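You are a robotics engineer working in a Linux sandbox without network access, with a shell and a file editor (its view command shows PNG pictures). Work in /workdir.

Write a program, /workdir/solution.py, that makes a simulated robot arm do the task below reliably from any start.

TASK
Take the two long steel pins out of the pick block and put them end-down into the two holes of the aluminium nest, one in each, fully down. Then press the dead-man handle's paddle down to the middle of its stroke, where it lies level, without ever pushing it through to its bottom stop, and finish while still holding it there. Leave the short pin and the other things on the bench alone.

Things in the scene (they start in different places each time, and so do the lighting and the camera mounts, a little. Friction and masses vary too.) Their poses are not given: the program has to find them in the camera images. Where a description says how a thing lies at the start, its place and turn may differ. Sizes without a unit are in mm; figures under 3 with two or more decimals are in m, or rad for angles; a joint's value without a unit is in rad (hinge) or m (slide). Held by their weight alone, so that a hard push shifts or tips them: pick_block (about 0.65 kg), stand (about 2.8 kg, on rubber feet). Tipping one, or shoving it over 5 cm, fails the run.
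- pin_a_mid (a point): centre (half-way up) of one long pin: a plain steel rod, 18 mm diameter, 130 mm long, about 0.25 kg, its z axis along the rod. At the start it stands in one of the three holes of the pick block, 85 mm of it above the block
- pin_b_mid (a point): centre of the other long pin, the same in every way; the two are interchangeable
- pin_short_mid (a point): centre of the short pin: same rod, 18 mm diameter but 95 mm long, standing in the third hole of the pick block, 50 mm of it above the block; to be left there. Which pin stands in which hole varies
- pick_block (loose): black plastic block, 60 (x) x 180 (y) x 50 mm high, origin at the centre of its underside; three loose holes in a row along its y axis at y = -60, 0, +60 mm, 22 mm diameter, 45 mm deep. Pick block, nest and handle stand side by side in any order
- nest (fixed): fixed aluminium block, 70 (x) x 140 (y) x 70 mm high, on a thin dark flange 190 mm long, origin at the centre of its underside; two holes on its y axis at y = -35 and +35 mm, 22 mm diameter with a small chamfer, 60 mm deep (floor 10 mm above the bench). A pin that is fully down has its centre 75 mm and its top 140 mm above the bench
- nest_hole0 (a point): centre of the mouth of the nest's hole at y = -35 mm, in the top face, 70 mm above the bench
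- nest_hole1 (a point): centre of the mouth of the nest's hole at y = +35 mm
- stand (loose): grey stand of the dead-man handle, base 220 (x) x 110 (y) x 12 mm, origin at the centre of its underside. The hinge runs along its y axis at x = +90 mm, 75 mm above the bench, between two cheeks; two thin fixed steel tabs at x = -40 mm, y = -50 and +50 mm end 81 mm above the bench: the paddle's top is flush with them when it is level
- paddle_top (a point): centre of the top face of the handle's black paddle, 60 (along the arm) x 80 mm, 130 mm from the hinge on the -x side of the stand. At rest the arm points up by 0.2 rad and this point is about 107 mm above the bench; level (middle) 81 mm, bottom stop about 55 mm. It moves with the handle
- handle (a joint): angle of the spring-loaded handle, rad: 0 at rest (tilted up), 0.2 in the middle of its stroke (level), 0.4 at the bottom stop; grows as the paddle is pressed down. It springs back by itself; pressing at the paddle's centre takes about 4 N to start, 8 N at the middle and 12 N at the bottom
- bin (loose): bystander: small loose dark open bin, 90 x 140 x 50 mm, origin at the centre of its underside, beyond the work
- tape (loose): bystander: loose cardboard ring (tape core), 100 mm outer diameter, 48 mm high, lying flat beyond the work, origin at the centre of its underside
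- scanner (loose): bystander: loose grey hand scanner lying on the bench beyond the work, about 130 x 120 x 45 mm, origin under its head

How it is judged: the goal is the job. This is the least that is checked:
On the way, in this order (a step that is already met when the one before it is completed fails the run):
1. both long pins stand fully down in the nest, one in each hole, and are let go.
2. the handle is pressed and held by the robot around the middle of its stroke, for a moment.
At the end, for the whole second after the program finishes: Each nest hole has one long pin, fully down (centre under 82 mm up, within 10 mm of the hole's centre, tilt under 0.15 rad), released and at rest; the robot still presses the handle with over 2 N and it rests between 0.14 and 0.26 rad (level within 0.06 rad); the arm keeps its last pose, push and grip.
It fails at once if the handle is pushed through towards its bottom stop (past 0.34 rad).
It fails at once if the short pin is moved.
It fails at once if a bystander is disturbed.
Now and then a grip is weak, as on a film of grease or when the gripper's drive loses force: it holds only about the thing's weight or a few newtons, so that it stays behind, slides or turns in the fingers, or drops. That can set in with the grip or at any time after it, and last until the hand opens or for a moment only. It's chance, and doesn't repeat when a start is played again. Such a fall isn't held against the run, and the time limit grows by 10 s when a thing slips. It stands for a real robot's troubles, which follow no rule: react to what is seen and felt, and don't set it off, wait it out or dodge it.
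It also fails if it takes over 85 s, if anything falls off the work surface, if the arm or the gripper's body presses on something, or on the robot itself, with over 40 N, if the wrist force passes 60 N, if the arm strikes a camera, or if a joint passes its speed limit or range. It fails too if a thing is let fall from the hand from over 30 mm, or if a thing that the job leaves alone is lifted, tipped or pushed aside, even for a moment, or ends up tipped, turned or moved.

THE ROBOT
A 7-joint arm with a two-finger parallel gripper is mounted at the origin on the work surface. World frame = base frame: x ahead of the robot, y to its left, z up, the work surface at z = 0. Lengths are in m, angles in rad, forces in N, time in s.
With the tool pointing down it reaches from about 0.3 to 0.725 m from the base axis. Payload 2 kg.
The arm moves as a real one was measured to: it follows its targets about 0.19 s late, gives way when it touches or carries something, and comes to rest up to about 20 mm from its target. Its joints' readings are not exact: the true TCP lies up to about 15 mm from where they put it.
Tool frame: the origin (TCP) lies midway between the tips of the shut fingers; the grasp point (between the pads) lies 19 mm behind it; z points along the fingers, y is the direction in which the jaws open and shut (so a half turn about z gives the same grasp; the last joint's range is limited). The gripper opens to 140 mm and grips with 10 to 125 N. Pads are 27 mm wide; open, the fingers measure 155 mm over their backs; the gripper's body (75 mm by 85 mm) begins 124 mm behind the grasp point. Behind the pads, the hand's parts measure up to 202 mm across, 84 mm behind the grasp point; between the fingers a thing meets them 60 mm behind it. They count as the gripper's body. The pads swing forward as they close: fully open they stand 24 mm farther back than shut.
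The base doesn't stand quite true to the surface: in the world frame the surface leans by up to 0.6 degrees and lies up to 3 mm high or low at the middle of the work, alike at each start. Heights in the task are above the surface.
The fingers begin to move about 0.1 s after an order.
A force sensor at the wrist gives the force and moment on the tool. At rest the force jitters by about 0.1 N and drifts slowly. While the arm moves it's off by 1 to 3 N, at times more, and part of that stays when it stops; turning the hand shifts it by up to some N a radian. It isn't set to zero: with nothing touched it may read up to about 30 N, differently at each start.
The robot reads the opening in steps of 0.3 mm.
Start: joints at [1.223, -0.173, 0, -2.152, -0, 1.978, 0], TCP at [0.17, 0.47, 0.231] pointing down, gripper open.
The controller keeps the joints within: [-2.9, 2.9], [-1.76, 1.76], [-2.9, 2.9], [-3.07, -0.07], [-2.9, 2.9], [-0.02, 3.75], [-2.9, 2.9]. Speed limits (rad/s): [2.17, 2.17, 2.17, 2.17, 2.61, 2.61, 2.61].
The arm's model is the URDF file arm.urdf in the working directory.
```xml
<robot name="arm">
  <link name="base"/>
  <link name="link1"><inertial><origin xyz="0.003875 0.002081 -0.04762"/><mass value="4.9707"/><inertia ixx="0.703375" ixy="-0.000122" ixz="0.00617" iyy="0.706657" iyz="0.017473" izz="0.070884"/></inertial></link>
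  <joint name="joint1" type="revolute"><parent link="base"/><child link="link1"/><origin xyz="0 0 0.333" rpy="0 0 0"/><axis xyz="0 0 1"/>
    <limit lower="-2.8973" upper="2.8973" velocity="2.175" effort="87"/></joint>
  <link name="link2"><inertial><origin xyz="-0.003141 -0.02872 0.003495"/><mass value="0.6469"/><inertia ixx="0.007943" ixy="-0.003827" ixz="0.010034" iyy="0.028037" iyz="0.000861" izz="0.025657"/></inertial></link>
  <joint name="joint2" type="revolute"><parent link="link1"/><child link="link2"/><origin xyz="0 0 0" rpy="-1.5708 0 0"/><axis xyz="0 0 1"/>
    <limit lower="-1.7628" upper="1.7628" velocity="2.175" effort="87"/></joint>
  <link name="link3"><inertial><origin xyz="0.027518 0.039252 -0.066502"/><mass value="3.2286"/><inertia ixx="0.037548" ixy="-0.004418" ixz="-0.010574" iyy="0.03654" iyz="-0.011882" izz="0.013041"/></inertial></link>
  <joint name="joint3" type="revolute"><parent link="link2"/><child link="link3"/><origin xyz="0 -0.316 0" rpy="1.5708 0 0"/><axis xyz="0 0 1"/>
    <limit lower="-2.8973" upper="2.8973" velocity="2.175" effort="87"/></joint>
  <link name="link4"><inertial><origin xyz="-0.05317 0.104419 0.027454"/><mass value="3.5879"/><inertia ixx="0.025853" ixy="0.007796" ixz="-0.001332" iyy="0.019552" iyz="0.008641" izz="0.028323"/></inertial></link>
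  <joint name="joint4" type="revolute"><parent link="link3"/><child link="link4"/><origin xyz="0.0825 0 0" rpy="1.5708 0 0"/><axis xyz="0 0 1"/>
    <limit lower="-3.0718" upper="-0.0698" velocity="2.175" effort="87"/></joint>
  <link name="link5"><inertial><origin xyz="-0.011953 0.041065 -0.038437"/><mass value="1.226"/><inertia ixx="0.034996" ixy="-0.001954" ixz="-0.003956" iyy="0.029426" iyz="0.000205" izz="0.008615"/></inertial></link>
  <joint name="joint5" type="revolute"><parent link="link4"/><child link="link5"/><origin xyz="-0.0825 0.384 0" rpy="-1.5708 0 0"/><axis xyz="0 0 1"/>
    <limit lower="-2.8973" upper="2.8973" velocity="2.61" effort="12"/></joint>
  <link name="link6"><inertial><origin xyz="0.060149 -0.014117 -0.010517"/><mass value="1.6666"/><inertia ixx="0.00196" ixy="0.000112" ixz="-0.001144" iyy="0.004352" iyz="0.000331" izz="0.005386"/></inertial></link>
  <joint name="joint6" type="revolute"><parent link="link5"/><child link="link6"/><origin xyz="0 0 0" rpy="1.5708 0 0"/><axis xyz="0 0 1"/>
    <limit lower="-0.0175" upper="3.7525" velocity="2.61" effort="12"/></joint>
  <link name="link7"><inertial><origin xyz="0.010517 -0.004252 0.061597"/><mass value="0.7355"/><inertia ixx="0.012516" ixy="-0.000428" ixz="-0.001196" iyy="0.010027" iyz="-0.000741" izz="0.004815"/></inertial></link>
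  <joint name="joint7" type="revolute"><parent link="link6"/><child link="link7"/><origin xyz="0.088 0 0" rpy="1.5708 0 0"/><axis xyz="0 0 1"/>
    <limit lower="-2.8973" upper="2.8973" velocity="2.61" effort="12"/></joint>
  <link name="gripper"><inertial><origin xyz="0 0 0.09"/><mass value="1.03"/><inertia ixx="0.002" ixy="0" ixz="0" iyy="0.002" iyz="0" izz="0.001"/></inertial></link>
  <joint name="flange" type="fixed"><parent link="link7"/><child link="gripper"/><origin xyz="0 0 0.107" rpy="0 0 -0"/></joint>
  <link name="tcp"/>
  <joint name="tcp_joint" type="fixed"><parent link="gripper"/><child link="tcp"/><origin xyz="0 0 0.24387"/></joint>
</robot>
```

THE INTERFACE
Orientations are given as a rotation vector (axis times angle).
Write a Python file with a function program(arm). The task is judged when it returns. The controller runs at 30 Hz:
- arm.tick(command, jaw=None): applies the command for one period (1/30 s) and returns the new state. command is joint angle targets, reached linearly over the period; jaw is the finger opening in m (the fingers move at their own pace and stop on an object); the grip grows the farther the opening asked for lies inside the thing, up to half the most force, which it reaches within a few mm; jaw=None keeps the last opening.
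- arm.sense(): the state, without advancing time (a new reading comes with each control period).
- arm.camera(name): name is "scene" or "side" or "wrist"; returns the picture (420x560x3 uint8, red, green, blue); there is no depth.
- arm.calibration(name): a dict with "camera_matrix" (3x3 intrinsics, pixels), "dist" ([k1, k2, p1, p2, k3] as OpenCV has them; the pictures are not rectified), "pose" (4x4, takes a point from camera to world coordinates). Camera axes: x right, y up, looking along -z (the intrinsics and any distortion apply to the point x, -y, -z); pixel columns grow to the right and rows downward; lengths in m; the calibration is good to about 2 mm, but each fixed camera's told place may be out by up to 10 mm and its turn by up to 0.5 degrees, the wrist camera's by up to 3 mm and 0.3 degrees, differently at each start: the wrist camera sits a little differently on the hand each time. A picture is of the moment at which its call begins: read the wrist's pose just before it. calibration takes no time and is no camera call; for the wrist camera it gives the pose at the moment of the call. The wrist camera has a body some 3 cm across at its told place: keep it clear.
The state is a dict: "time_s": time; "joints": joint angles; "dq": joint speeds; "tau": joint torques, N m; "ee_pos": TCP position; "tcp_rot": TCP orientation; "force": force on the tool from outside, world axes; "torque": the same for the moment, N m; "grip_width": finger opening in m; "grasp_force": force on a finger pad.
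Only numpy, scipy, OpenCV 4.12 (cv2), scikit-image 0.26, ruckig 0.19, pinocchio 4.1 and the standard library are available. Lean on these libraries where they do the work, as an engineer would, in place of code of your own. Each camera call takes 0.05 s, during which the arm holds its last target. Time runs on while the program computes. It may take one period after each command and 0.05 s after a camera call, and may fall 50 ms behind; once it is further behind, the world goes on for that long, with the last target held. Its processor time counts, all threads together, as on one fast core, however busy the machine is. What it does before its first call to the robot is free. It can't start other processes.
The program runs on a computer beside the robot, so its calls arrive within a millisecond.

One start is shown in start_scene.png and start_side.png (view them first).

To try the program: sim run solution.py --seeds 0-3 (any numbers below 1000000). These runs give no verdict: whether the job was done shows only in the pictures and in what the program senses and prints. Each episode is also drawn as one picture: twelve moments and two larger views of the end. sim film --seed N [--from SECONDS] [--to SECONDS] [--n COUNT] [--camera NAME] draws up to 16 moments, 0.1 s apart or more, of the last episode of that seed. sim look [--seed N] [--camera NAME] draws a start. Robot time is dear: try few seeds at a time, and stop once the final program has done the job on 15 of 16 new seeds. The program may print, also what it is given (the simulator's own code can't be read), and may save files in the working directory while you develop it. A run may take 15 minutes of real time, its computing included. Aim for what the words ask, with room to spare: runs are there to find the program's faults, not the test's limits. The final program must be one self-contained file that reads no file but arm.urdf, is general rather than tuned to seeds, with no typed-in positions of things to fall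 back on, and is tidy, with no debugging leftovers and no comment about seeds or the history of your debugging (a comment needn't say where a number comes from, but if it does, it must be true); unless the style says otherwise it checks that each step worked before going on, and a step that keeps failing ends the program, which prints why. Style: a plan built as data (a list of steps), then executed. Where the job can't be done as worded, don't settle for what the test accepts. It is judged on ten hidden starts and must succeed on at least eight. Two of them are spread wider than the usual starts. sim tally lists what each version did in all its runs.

View /workdir/start_scene.png

View /workdir/start_side.png

```bash
cd /workdir; ls -la; sim --help; sim run --help; sim look --help; sim film --help; nproc; python --version
```

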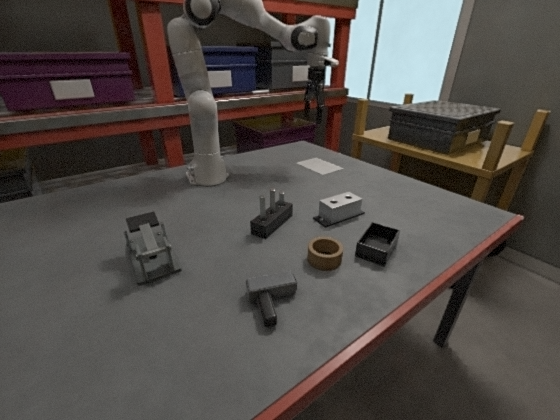

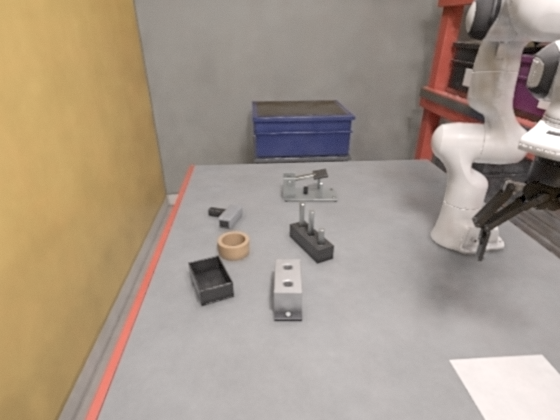

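```text
total 616
drwxr-xr-x  3 agent agent   4096 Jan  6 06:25 .
drwxr-xr-x 23 root  root    4096 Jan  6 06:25 ..
-rw-r--r--  1 agent agent   3564 Jan  1  1970 arm.urdf
drwxr-xr-x  2 agent agent   4096 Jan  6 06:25 pics
-rw-r--r--  1 agent agent 344201 Jan  1  1970 start_scene.png
-rw-r--r--  1 agent agent 264128 Jan  1  1970 start_side.png
usage: sim [-h] {run,look,film,tally} ...

positional arguments:
  {run,look,film,tally}

options:
  -h, --help            show this help message and exit
usage: sim run [-h] [--seeds SEEDS] [--film] program

positional arguments:
  program

options:
  -h, --help     show this help message and exit
  --seeds SEEDS
  --film
usage: sim look [-h] [--seed SEED] [--camera CAMERA]

options:
  -h, --help       show this help message and exit
  --seed SEED
  --camera CAMERA
usage: sim film [-h] [--seed SEED] [--from START] [--to STOP] [--n N]
                [--camera CAMERA]

options:
  -h, --help       show this help message and exit
  --seed SEED
  --from START
  --to STOP
  --n N
  --camera CAMERA
4
Python 3.13.15
```

```bash
cd /workdir; for s in 0 1 2 3 4 5; do for c in scene side; do sim look --seed $s --camera $c; done; done; sim look --seed 0 --camera wrist; ls pics; python -c "import cv2, pinocchio, ruckig, skimage; print('ok')"; python -c "import matplotlib"; sim tally
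```

```text
picture: /workdir/pics/look_1.png
picture: /workdir/pics/look_2.png
picture: /workdir/pics/look_3.png
picture: /workdir/pics/look_4.png
picture: /workdir/pics/look_5.png
picture: /workdir/pics/look_6.png
picture: /workdir/pics/look_7.png
picture: /workdir/pics/look_8.png
picture: /workdir/pics/look_9.png
picture: /workdir/pics/look_10.png
picture: /workdir/pics/look_11.png
picture: /workdir/pics/look_12.png
picture: /workdir/pics/look_13.png
look_1.png
look_10.png
look_11.png
look_12.png
look_13.png
look_2.png
look_3.png
look_4.png
look_5.png
look_6.png
look_7.png
look_8.png
look_9.png
ok
no runs yet
Traceback (most recent call last):
  File "<string>", line 1, in <module>
    import matplotlib
ModuleNotFoundError: No module named 'matplotlib'
```

```bash
cd /workdir; python -c "
import cv2,numpy as np
I=[cv2.imread(f'pics/look_{i}.png') for i in range(1,14)]
print([i.shape for i in I])
cv2.imwrite('a.png',np.vstack([np.hstack(I[0:12:2][:3]),np.hstack(I[0:12:2][3:])]))
cv2.imwrite('b.png',np.vstack([np.hstack(I[1:12:2][:3]),np.hstack(I[1:12:2][3:])]))
"
```

View /workdir/a.png

View /workdir/b.png

View /workdir/pics/look_13.png

```text
[(420, 560, 3), (420, 560, 3), (420, 560, 3), (420, 560, 3), (420, 560, 3), (420, 560, 3), (420, 560, 3), (420, 560, 3), (420, 560, 3), (420, 560, 3), (420, 560, 3), (420, 560, 3), (420, 560, 3)]
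```

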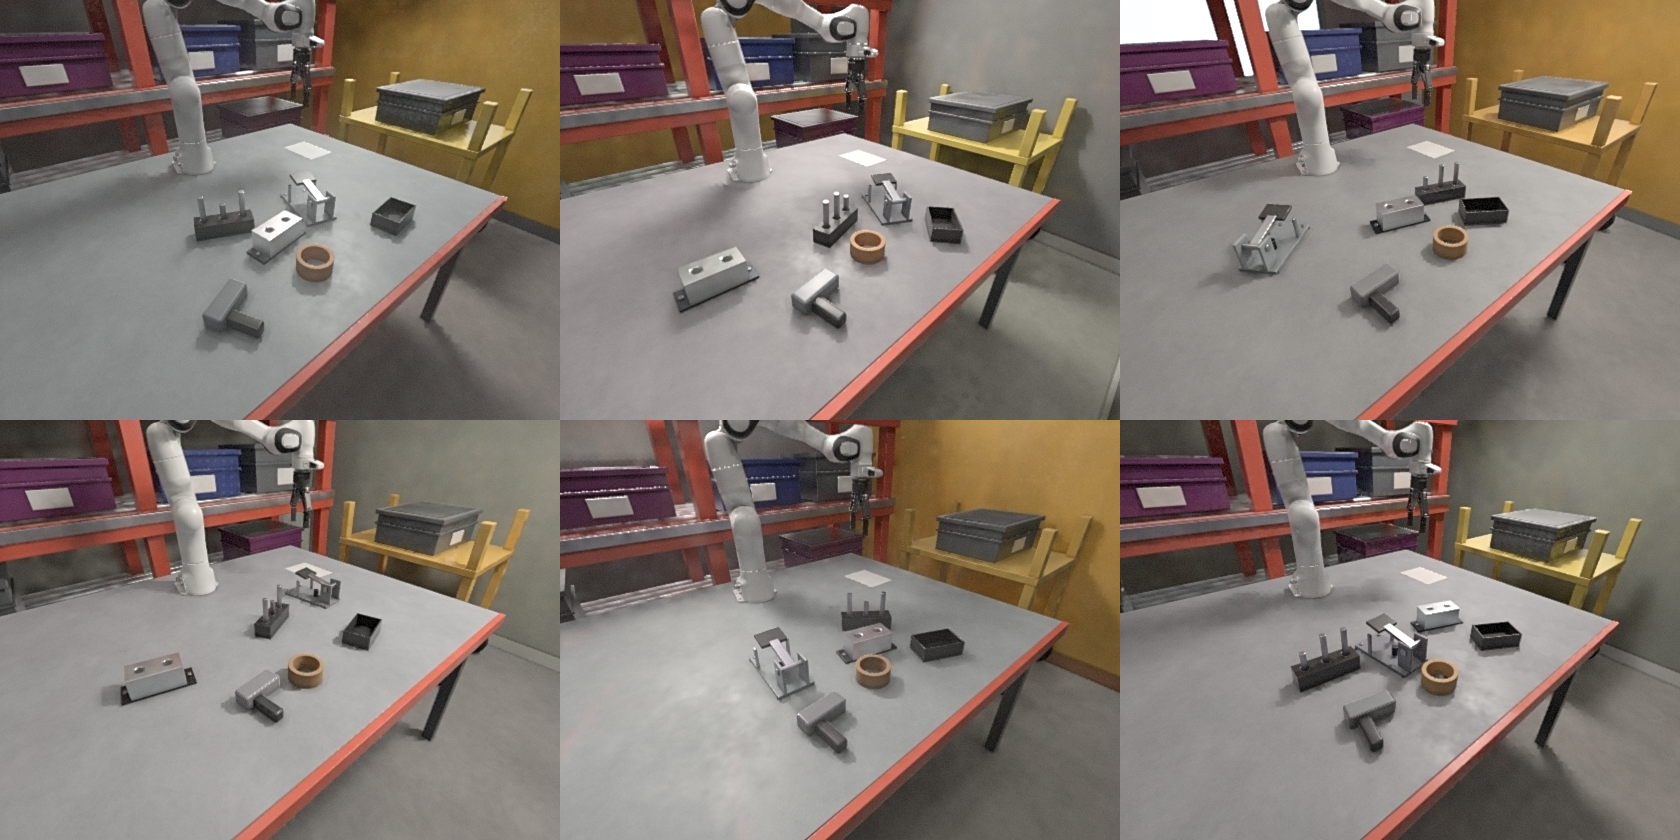

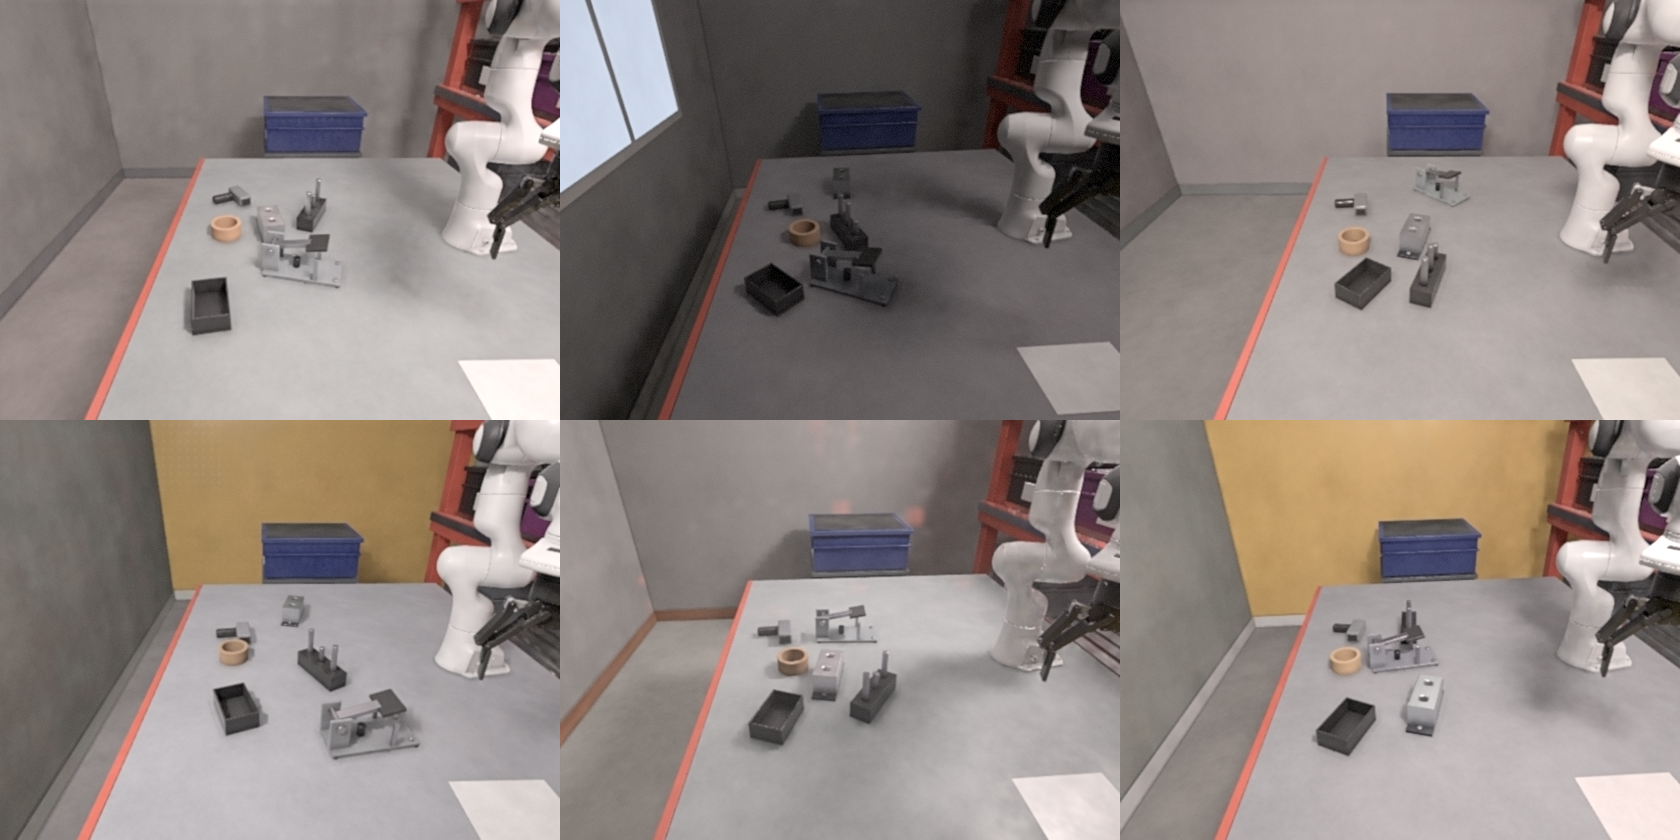

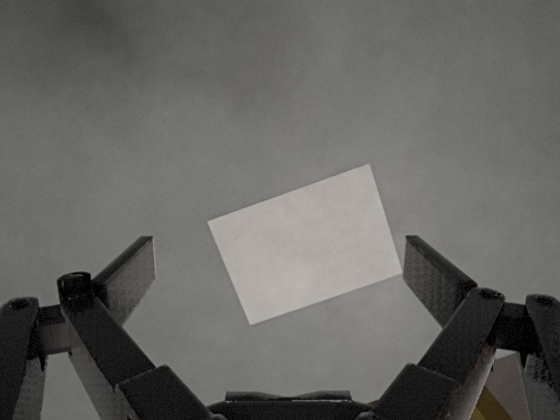

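```bash
cd /workdir; mkdir -p dev data; cat > dev/cal.py <<'E'
import numpy as np
from scipy.spatial.transform import Rotation as R
def program(arm):
    np.set_printoptions(precision=4,suppress=True)
    s=arm.sense(); print(s)
    for n in ("scene","side","wrist"):
        c=arm.calibration(n); print(n,c)
    T=np.eye(4);T[:3,:3]=R.from_rotvec(s['tcp_rot']).as_matrix();T[:3,3]=s['ee_pos']
    print(T);print(np.linalg.inv(T)@c['pose'])
    import os; print(os.getcwd(), os.listdir('.'), __file__ if '__file__' in globals() else None)
E
sim run dev/cal.py --seeds 0-1
```

```text
seed 0: ran (1.3 s)
  peaks (forces smoothed over 0.04 s; joint_speed as a share of its limit): {'wrist_N': 0.03, 'joint_speed': 0.0}
  printed:
    {'time_s': 0.0, 'joints': array([ 1.223 , -0.1682,  0.    , -2.1516, -0.    ,  1.9785,  0.    ]), 'dq': array([-0.0007, -0.    , -0.0004, -0.0002,  0.0003,  0.0014,  0.0002]), 'tau': array([  0.0165, -26.3169,  -0.1376,  24.3342,   0.6513,   2.6585,
            -0.0035]), 'ee_pos': array([0.1702, 0.4696, 0.2286]), 'tcp_rot': array([ 2.57  ,  1.8019, -0.0064]), 'force': array([  3.8947,   7.578 , -12.6991]), 'torque': array([ 0.1931, -0.2422, -0.0871]), 'grasp_force': 0.0, 'grip_width': 0.13994900000000002}
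    scene {'camera_matrix': array([[290.9786,   0.    , 280.4052],
           [  0.    , 290.9786, 210.3707],
           [  0.    ,   0.    ,   1.    ]]), 'dist': array([-0.0083,  0.    ,  0.    ,  0.    ,  0.    ]), 'pose': array([[ 0.6405, -0.411 ,  0.6488,  1.1816],
           [ 0.768 ,  0.3459, -0.5391, -0.4887],
           [-0.0029,  0.8435,  0.5371,  0.5655],
           [ 0.    ,  0.    ,  0.    ,  1.    ]])}
    side {'camera_matrix': array([[355.8639,   0.    , 278.9068],
           [  0.    , 355.8639, 213.6201],
           [  0.    ,   0.    ,   1.    ]]), 'dist': array([0.0172, 0.    , 0.    , 0.    , 0.    ]), 'pose': array([[-0.9989, -0.0002,  0.0465,  0.6717],
           [ 0.041 , -0.477 ,  0.8779,  0.9847],
           [ 0.022 ,  0.8789,  0.4765,  0.6284],
           [ 0.    ,  0.    ,  0.    ,  1.    ]])}
    wrist {'camera_matrix': array([[375.7218,   0.    , 273.7241],
           [  0.    , 375.7218, 204.5764],
           [  0.    ,   0.    ,   1.    ]]), 'dist': array([-0.0508,  0.    ,  0.    ,  0.    ,  0.    ]), 'pose': array([[-0.94  , -0.3329, -0.0743,  0.1479],
           [ 0.3411, -0.9177, -0.2039,  0.3988],
           [-0.0003, -0.217 ,  0.9762,  0.4532],
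           [ 0.    ,  0.    ,  0.    ,  1.    ]])}
    [[ 0.3408  0.9401 -0.0017  0.1702]
     [ 0.9401 -0.3408 -0.0047  0.4696]
     [-0.005   0.     -1.      0.2286]
     [ 0.      0.      0.      1.    ]]
    [[ 0.0003 -0.9751 -0.2218 -0.0754]
     [-1.     -0.0002 -0.0003  0.0032]
     [ 0.0003  0.2218 -0.9751 -0.2242]
     [ 0.      0.      0.      1.    ]]
    /workdir ['start_scene.png', 'start_side.png', 'a.png', 'dev', 'data', 'pics', 'arm.urdf', 'b.png'] /workdir/dev/cal.py
seed 1: ran (1.3 s)
  peaks (forces smoothed over 0.04 s; joint_speed as a share of its limit): {'wrist_N': 0.03, 'joint_speed': 0.0}
  printed:
    {'time_s': 0.0, 'joints': array([ 1.223 , -0.1682,  0.    , -2.1516,  0.    ,  1.9785, -0.    ]), 'dq': array([-0.0006,  0.0002,  0.0009,  0.0004,  0.0004,  0.0008,  0.0004]), 'tau': array([  0.0171, -26.3125,  -0.1355,  24.3394,   0.6552,   2.6601,
            -0.0035]), 'ee_pos': array([0.1703, 0.4696, 0.2286]), 'tcp_rot': array([ 2.5699,  1.802 , -0.0064]), 'force': array([ 1.154 , -7.1584, -3.2728]), 'torque': array([-0.0802,  0.0179, -0.0832]), 'grasp_force': 0.0, 'grip_width': 0.13994900000000002}
    scene {'camera_matrix': array([[290.9786,   0.    , 280.4052],
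           [  0.    , 290.9786, 210.3707],
           [  0.    ,   0.    ,   1.    ]]), 'dist': array([-0.0083,  0.    ,  0.    ,  0.    ,  0.    ]), 'pose': array([[ 0.6573, -0.3799,  0.6509,  1.1861],
           [ 0.7536,  0.3272, -0.5701, -0.5092],
           [ 0.0036,  0.8652,  0.5014,  0.5234],
           [ 0.    ,  0.    ,  0.    ,  1.    ]])}
    side {'camera_matrix': array([[355.8639,   0.    , 278.9068],
           [  0.    , 355.8639, 213.6201],
           [  0.    ,   0.    ,   1.    ]]), 'dist': array([0.0172, 0.    , 0.    , 0.    , 0.    ]), 'pose': array([[-0.9976, -0.0474,  0.0506,  0.6714],
           [ 0.0672, -0.4803,  0.8745,  0.9987],
           [-0.0172,  0.8758,  0.4823,  0.6432],
           [ 0.    ,  0.    ,  0.    ,  1.    ]])}
    wrist {'camera_matrix': array([[375.7218,   0.    , 273.7241],
           [  0.    , 375.7218, 204.5764],
           [  0.    ,   0.    ,   1.    ]]), 'dist': array([-0.0508,  0.    ,  0.    ,  0.    ,  0.    ]), 'pose': array([[-0.94  , -0.3329, -0.0743,  0.1479],
           [ 0.3411, -0.9177, -0.2039,  0.3988],
           [-0.0003, -0.217 ,  0.9762,  0.4532],
           [ 0.    ,  0.    ,  0.    ,  1.    ]])}
    [[ 0.3408  0.9401 -0.0017  0.1703]
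     [ 0.9401 -0.3408 -0.0047  0.4696]
     [-0.005  -0.     -1.      0.2286]
     [ 0.      0.      0.      1.    ]]
    [[ 0.0003 -0.9751 -0.2218 -0.0754]
     [-1.     -0.0002 -0.0003  0.0032]
     [ 0.0003  0.2218 -0.9751 -0.2242]
     [ 0.      0.      0.      1.    ]]
    /workdir ['start_scene.png', 'start_side.png', 'a.png', 'dev', 'data', 'pics', 'arm.urdf', 'b.png'] /workdir/dev/cal.py
2 run
```

```bash
cd /workdir; cat > dev/survey.py <<'E'
import numpy as np, pinocchio as pin, pickle, os, glob
from scipy.spatial.transform import Rotation as R
M=pin.buildModelFromUrdf('arm.urdf');D=M.createData();F=M.getFrameId('tcp')
def fk(q):
    pin.framesForwardKinematics(M,D,q);return D.oMf[F].homogeneous.copy()
def ik(T,q):
    q=q.copy()
    for i in range(30):
        C=fk(q);e=np.r_[T[:3,3]-C[:3,3],pin.log3(T[:3,:3]@C[:3,:3].T)]
        J=pin.computeFrameJacobian(M,D,q,F,pin.LOCAL_WORLD_ALIGNED)
        J=np.vstack([J,[0,0,1,0,0,0,0]]);e=np.r_[e,-q[2]]
        q+=np.linalg.solve(J.T@J+1e-5*np.eye(7),J.T@e)
    return q
def pose(r,a,z):
    T=np.eye(4);c,s=np.cos(a),np.sin(a);T[:3,:3]=[[c,s,0],[s,-c,0],[0,0,-1]];T[:3,3]=[r*c,r*s,z];return T
def program(arm):
    log=[];shots=[]
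    q=arm.sense()['joints'].copy()
    def tick(c,j=None):
        s=arm.tick(c,j);log.append((c.copy(),s));return s
    def shot(n):
        s=arm.sense();c=arm.calibration(n);shots.append((n,s,c,arm.camera(n)))
    shot('scene');shot('side');shot('wrist')
    for k,a in enumerate((30,0,-30)):
        q1=ik(pose(.56,np.radians(a),.30),q);n=45
        for i in range(n):
            u=(i+1)/n;u=u**3*(10-15*u+6*u*u);tick(q+(q1-q)*u)
        q=q1
        for i in range(20):tick(q)
        shot('wrist')
    for j in (.05,.018,0.):
        for i in range(28):tick(q,j)
        shot('wrist')
    n=len(glob.glob('data/sv*.pkl'))
    pickle.dump((log,shots),open(f'data/sv_{abs(shots[0][1]["force"][0]):.4f}.pkl','wb'));print(abs(shots[0][1]["force"][0]))
E
sim run dev/survey.py --seeds 0-5; ls data
```

```text
seed 0: ran (11.05 s)
  peaks (forces smoothed over 0.04 s; joint_speed as a share of its limit): {'wrist_N': 2.05, 'joint_speed': 0.4}
  printed:
    3.89468208697115
seed 1: ran (11.05 s)
  peaks (forces smoothed over 0.04 s; joint_speed as a share of its limit): {'wrist_N': 2.05, 'joint_speed': 0.4}
  printed:
    1.1540262480280423
seed 2: ran (11.05 s)
  peaks (forces smoothed over 0.04 s; joint_speed as a share of its limit): {'wrist_N': 2.05, 'joint_speed': 0.4}
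  printed:
    0.2903689728402203
seed 3: ran (11.05 s)
  peaks (forces smoothed over 0.04 s; joint_speed as a share of its limit): {'wrist_N': 2.05, 'joint_speed': 0.4}
  printed:
    3.5568258735314147
seed 4: ran (11.05 s)
  peaks (forces smoothed over 0.04 s; joint_speed as a share of its limit): {'wrist_N': 2.06, 'joint_speed': 0.4}
  printed:
    8.810737398377134
seed 5: ran (11.05 s)
  peaks (forces smoothed over 0.04 s; joint_speed as a share of its limit): {'wrist_N': 2.05, 'joint_speed': 0.4}
  printed:
    1.7725443140286126
seed 0 drawn, picture: /workdir/pics/film_8_0.png
seed 1 drawn, picture: /workdir/pics/film_8_1.png
seed 2 drawn, picture: /workdir/pics/film_8_2.png
seed 3 drawn, picture: /workdir/pics/film_8_3.png
seed 4 drawn, picture: /workdir/pics/film_8_4.png
seed 5 drawn, picture: /workdir/pics/film_8_5.png
6 run
sv_0.2904.pkl
sv_1.1540.pkl
sv_1.7725.pkl
sv_3.5568.pkl
sv_3.8947.pkl
sv_8.8107.pkl
```

```bash
cd /workdir; cd data; mv sv_3.8947.pkl sv0.pkl; mv sv_1.1540.pkl sv1.pkl; mv sv_0.2904.pkl sv2.pkl; mv sv_3.5568.pkl sv3.pkl; mv sv_8.8107.pkl sv4.pkl; mv sv_1.7725.pkl sv5.pkl; cd ..; python -c "
import cv2,numpy as np,pickle
np.set_printoptions(precision=4,suppress=True,linewidth=200)
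for nm,ss in (('a',(0,1,2)),('b',(3,4,5))):
  rows=[]
  for s in ss:
    log,sh=pickle.load(open(f'data/sv{s}.pkl','rb'))
    rows.append(np.hstack([x[3][...,::-1] for x in sh[3:6]]))
  cv2.imwrite(nm+'.png',np.vstack(rows))
cv2.imwrite('c.png',np.hstack([x[3][...,::-1] for x in sh[6:9]]))
for c,s in log[0:200:5]+log[195:280:3]: print(round(s['time_s'],2),s['joints']-c,s['force'],round(s['grip_width'],4),round(s['grasp_force'],1))
"
```

View /workdir/a.png

View /workdir/b.png

View /workdir/c.png

```text
0.18 [ 0.0001  0.     -0.      0.     -0.      0.      0.    ] [ 1.7983 -8.995  -1.7069] 0.1399 0.0
0.35 [ 0.0134 -0.0018 -0.     -0.0069 -0.      0.0038  0.0001] [ 1.7006 -8.775  -1.5777] 0.1399 0.0
0.52 [ 0.0638 -0.0121 -0.0015 -0.0353 -0.      0.0194  0.0001] [ 0.4916 -8.1422 -1.9525] 0.1399 0.0
0.68 [ 0.1222 -0.0336 -0.0028 -0.0818 -0.0001  0.0485  0.    ] [ 0.3374 -8.4118 -2.3949] 0.1399 0.0
0.85 [ 0.1627 -0.0512 -0.0066 -0.1171  0.      0.0804  0.    ] [ 1.3686 -8.0428 -2.7075] 0.1399 0.0
1.02 [ 0.1745 -0.0572 -0.0114 -0.1286 -0.      0.0905  0.    ] [ 0.5515 -7.4139 -0.8823] 0.1399 0.0
1.18 [ 0.1548 -0.0528 -0.0153 -0.1198 -0.      0.0872  0.    ] [ 2.3709 -7.3817 -0.7623] 0.1399 0.0
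1.35 [ 0.1094 -0.0414 -0.0173 -0.0966  0.      0.0747  0.    ] [ 3.4386 -9.464  -2.2211] 0.1399 0.0
1.52 [ 0.055  -0.0279 -0.0177 -0.0671 -0.      0.0578 -0.    ] [  4.1042 -10.7075  -1.5149] 0.1399 0.0
1.68 [ 0.0184 -0.0173 -0.0177 -0.0441  0.      0.0445  0.    ] [ 3.6483 -9.8508 -1.5834] 0.1399 0.0
1.85 [ 0.0139 -0.0133 -0.017  -0.0368  0.0001  0.04   -0.    ] [ 2.91   -9.1555 -1.8588] 0.1399 0.0
2.02 [ 0.0139 -0.0123 -0.0153 -0.036   0.      0.0393 -0.    ] [ 2.759  -9.0823 -1.7272] 0.1399 0.0
2.18 [ 0.0139 -0.0122 -0.0151 -0.0359  0.      0.0392 -0.    ] [ 2.807  -9.0484 -1.7961] 0.1399 0.0
2.4 [ 0.014  -0.0122 -0.0151 -0.0358 -0.      0.0391 -0.    ] [ 2.7628 -9.174  -1.6679] 0.1399 0.0
2.57 [ 0.0239 -0.0122 -0.0151 -0.0359 -0.      0.0391  0.    ] [ 2.7163 -9.0297 -1.8851] 0.1399 0.0
2.73 [ 0.0605 -0.0123 -0.015  -0.0359 -0.      0.0391  0.    ] [ 2.1608 -7.8926 -1.6634] 0.1399 0.0
2.9 [ 0.103  -0.0122 -0.0151 -0.0358  0.      0.0391  0.    ] [ 2.6077 -7.7658 -1.799 ] 0.1399 0.0
3.07 [ 0.1302 -0.0117 -0.0151 -0.0353  0.      0.0391 -0.    ] [ 2.5409 -8.2542 -1.9264] 0.1399 0.0
3.23 [ 0.1354 -0.0099 -0.0153 -0.0337  0.      0.0391 -0.    ] [ 4.0354 -8.6847 -0.8538] 0.1399 0.0
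3.4 [ 0.1186 -0.0083 -0.0161 -0.0324 -0.      0.0391 -0.    ] [ 3.2432 -9.6882 -1.9115] 0.1399 0.0
3.57 [ 0.0842 -0.0079 -0.0165 -0.0321  0.      0.0391  0.    ] [  4.0586 -10.6198  -1.731 ] 0.1399 0.0
3.73 [ 0.0442 -0.0079 -0.0165 -0.032  -0.      0.039  -0.    ] [  4.0652 -10.3771  -2.2267] 0.1399 0.0
3.9 [ 0.0178 -0.0079 -0.0165 -0.032   0.      0.0386 -0.    ] [  3.4385 -10.208   -2.2457] 0.1399 0.0
4.07 [ 0.0146 -0.0079 -0.0162 -0.032   0.      0.0385 -0.    ] [ 3.4186 -9.3948 -1.5161] 0.1399 0.0
4.23 [ 0.0146 -0.0079 -0.0158 -0.0321  0.      0.0386  0.    ] [ 3.2265 -9.4535 -1.6613] 0.1399 0.0
4.4 [ 0.0147 -0.0079 -0.0158 -0.032   0.      0.0385 -0.    ] [ 3.5321 -9.4404 -1.614 ] 0.1399 0.0
4.62 [ 0.0147 -0.0079 -0.0158 -0.032   0.      0.0385 -0.    ] [ 3.4147 -9.3875 -1.6246] 0.1399 0.0
4.78 [ 0.0247 -0.0079 -0.0157 -0.032  -0.      0.0385 -0.    ] [ 3.3935 -9.517  -1.6276] 0.1399 0.0
4.95 [ 0.0611 -0.0079 -0.0158 -0.032   0.      0.0385  0.    ] [ 3.1203 -7.8791 -1.8521] 0.1399 0.0
5.12 [ 0.1034 -0.0079 -0.0158 -0.032   0.      0.0385 -0.    ] [ 3.9352 -7.3351 -1.6224] 0.1399 0.0
5.28 [ 0.1307 -0.0079 -0.0158 -0.032  -0.      0.0385  0.    ] [ 4.1732 -8.6275 -1.6735] 0.1399 0.0
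5.45 [ 0.1358 -0.0079 -0.0159 -0.0318 -0.      0.0386 -0.    ] [ 3.957  -8.9476 -3.0829] 0.1399 0.0
5.62 [ 0.1188 -0.0079 -0.0165 -0.0317 -0.      0.0385  0.    ] [  4.4248 -10.3457  -2.3256] 0.1399 0.0
5.78 [ 0.0844 -0.0079 -0.0167 -0.0317 -0.      0.0385 -0.    ] [  3.8687 -10.9117  -0.9304] 0.1399 0.0
5.95 [ 0.0444 -0.0079 -0.0168 -0.0317 -0.      0.0385 -0.    ] [  2.6509 -11.447   -1.4423] 0.1399 0.0
6.12 [ 0.018  -0.0079 -0.0168 -0.0317  0.      0.0383  0.    ] [  3.2696 -10.7878  -2.1187] 0.1399 0.0
6.28 [ 0.0148 -0.0079 -0.0164 -0.0317  0.      0.0383 -0.    ] [  3.6926 -10.0459  -1.8466] 0.1399 0.0
6.45 [ 0.0149 -0.0079 -0.0159 -0.0317  0.      0.0382 -0.    ] [  3.8171 -10.2189  -1.8381] 0.1399 0.0
6.62 [ 0.0149 -0.0079 -0.0159 -0.0317 -0.      0.0382  0.    ] [  3.7298 -10.1644  -1.8691] 0.1399 0.0
6.83 [ 0.0148 -0.0079 -0.0159 -0.0317  0.      0.0382  0.    ] [  3.8037 -10.1587  -1.7889] 0.1399 0.0
6.83 [ 0.0148 -0.0079 -0.0159 -0.0317  0.      0.0382  0.    ] [  3.8037 -10.1587  -1.7889] 0.1399 0.0
6.93 [ 0.0149 -0.0079 -0.0159 -0.0316 -0.      0.0382 -0.    ] [  3.8358 -10.1736  -2.1385] 0.134 0.0
7.03 [ 0.0148 -0.0079 -0.016  -0.0316  0.      0.0382 -0.    ] [  3.7116 -10.166   -2.1188] 0.1092 0.0
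7.13 [ 0.0148 -0.0079 -0.0159 -0.0316  0.      0.0381  0.    ] [  3.6904 -10.1536  -2.0083] 0.0845 0.0
7.23 [ 0.0148 -0.0079 -0.0159 -0.0316  0.      0.0382 -0.    ] [  3.6912 -10.1455  -2.1316] 0.0593 0.0
7.33 [ 0.0149 -0.0079 -0.0159 -0.0317 -0.      0.0381 -0.    ] [  3.7455 -10.0547  -1.8014] 0.0499 0.0
7.43 [ 0.0148 -0.0079 -0.0159 -0.0316 -0.      0.0381 -0.    ] [  3.7784 -10.148   -1.7309] 0.0499 0.0
7.53 [ 0.0148 -0.0079 -0.0159 -0.0316  0.      0.0381 -0.    ] [  3.8314 -10.0745  -1.8532] 0.0499 0.0
7.63 [ 0.0149 -0.0079 -0.016  -0.0316  0.      0.0381 -0.    ] [  3.7366 -10.0465  -1.7362] 0.0499 0.0
7.73 [ 0.0149 -0.0079 -0.0159 -0.0316 -0.      0.0381  0.    ] [ 3.777  -9.9372 -1.8386] 0.0499 0.0
7.88 [ 0.0149 -0.0079 -0.0159 -0.0316 -0.      0.0382  0.    ] [  3.8821 -10.0017  -1.6966] 0.0499 0.0
7.98 [ 0.0148 -0.0079 -0.0159 -0.0316 -0.      0.0381 -0.    ] [  3.6422 -10.0828  -1.8121] 0.0276 0.0
8.08 [ 0.0148 -0.0078 -0.0159 -0.0316  0.      0.0381  0.    ] [  3.7577 -10.2298  -1.8094] 0.0181 0.0
8.18 [ 0.0148 -0.0079 -0.0159 -0.0316 -0.      0.0381  0.    ] [  3.7222 -10.2882  -1.8154] 0.0181 0.0
8.28 [ 0.0148 -0.0079 -0.0159 -0.0316  0.      0.0381  0.    ] [  3.6632 -10.0852  -1.797 ] 0.0181 0.0
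8.38 [ 0.0148 -0.0079 -0.0159 -0.0316  0.      0.0381  0.    ] [ 3.7709 -9.9151 -1.7787] 0.0181 0.0
8.48 [ 0.0148 -0.0079 -0.0159 -0.0316 -0.      0.0381  0.    ] [  3.6737 -10.1431  -1.7704] 0.0181 0.0
8.58 [ 0.0149 -0.0079 -0.0159 -0.0316 -0.      0.0381 -0.    ] [  3.8397 -10.0882  -1.7376] 0.0181 0.0
8.68 [ 0.0149 -0.0079 -0.0159 -0.0316  0.      0.0381  0.    ] [  3.8642 -10.047   -1.9149] 0.0181 0.0
8.83 [ 0.0148 -0.0079 -0.0159 -0.0316  0.      0.0382 -0.    ] [  3.8347 -10.1259  -1.7164] 0.0181 0.0
8.93 [ 0.0148 -0.0079 -0.0159 -0.0316 -0.      0.0381  0.    ] [  3.635  -10.1098  -1.7576] 0.0038 0.0
9.03 [ 0.0149 -0.0079 -0.0159 -0.0316  0.      0.0381  0.    ] [  3.8297 -10.1807  -1.8608] 0.0 0.0
9.13 [ 0.0149 -0.0079 -0.0159 -0.0317  0.      0.0381 -0.    ] [  3.8353 -10.0227  -1.8277] 0.0 0.0
9.23 [ 0.0148 -0.0079 -0.0159 -0.0316  0.      0.0381  0.    ] [  3.6772 -10.096   -1.7441] 0.0 0.0
9.33 [ 0.0149 -0.0079 -0.0159 -0.0316 -0.      0.0381  0.    ] [  3.7921 -10.1066  -1.7269] 0.0 0.0
9.43 [ 0.0149 -0.0079 -0.0159 -0.0316 -0.0001  0.0381 -0.    ] [  3.7829 -10.0614  -1.7438] 0.0 0.0
9.53 [ 0.0149 -0.0079 -0.016  -0.0316 -0.      0.0381  0.    ] [  3.6756 -10.0895  -1.6526] 0.0 0.0
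9.63 [ 0.0149 -0.0079 -0.0159 -0.0316  0.      0.038   0.    ] [  3.779  -10.1798  -1.7935] 0.0 0.0
```

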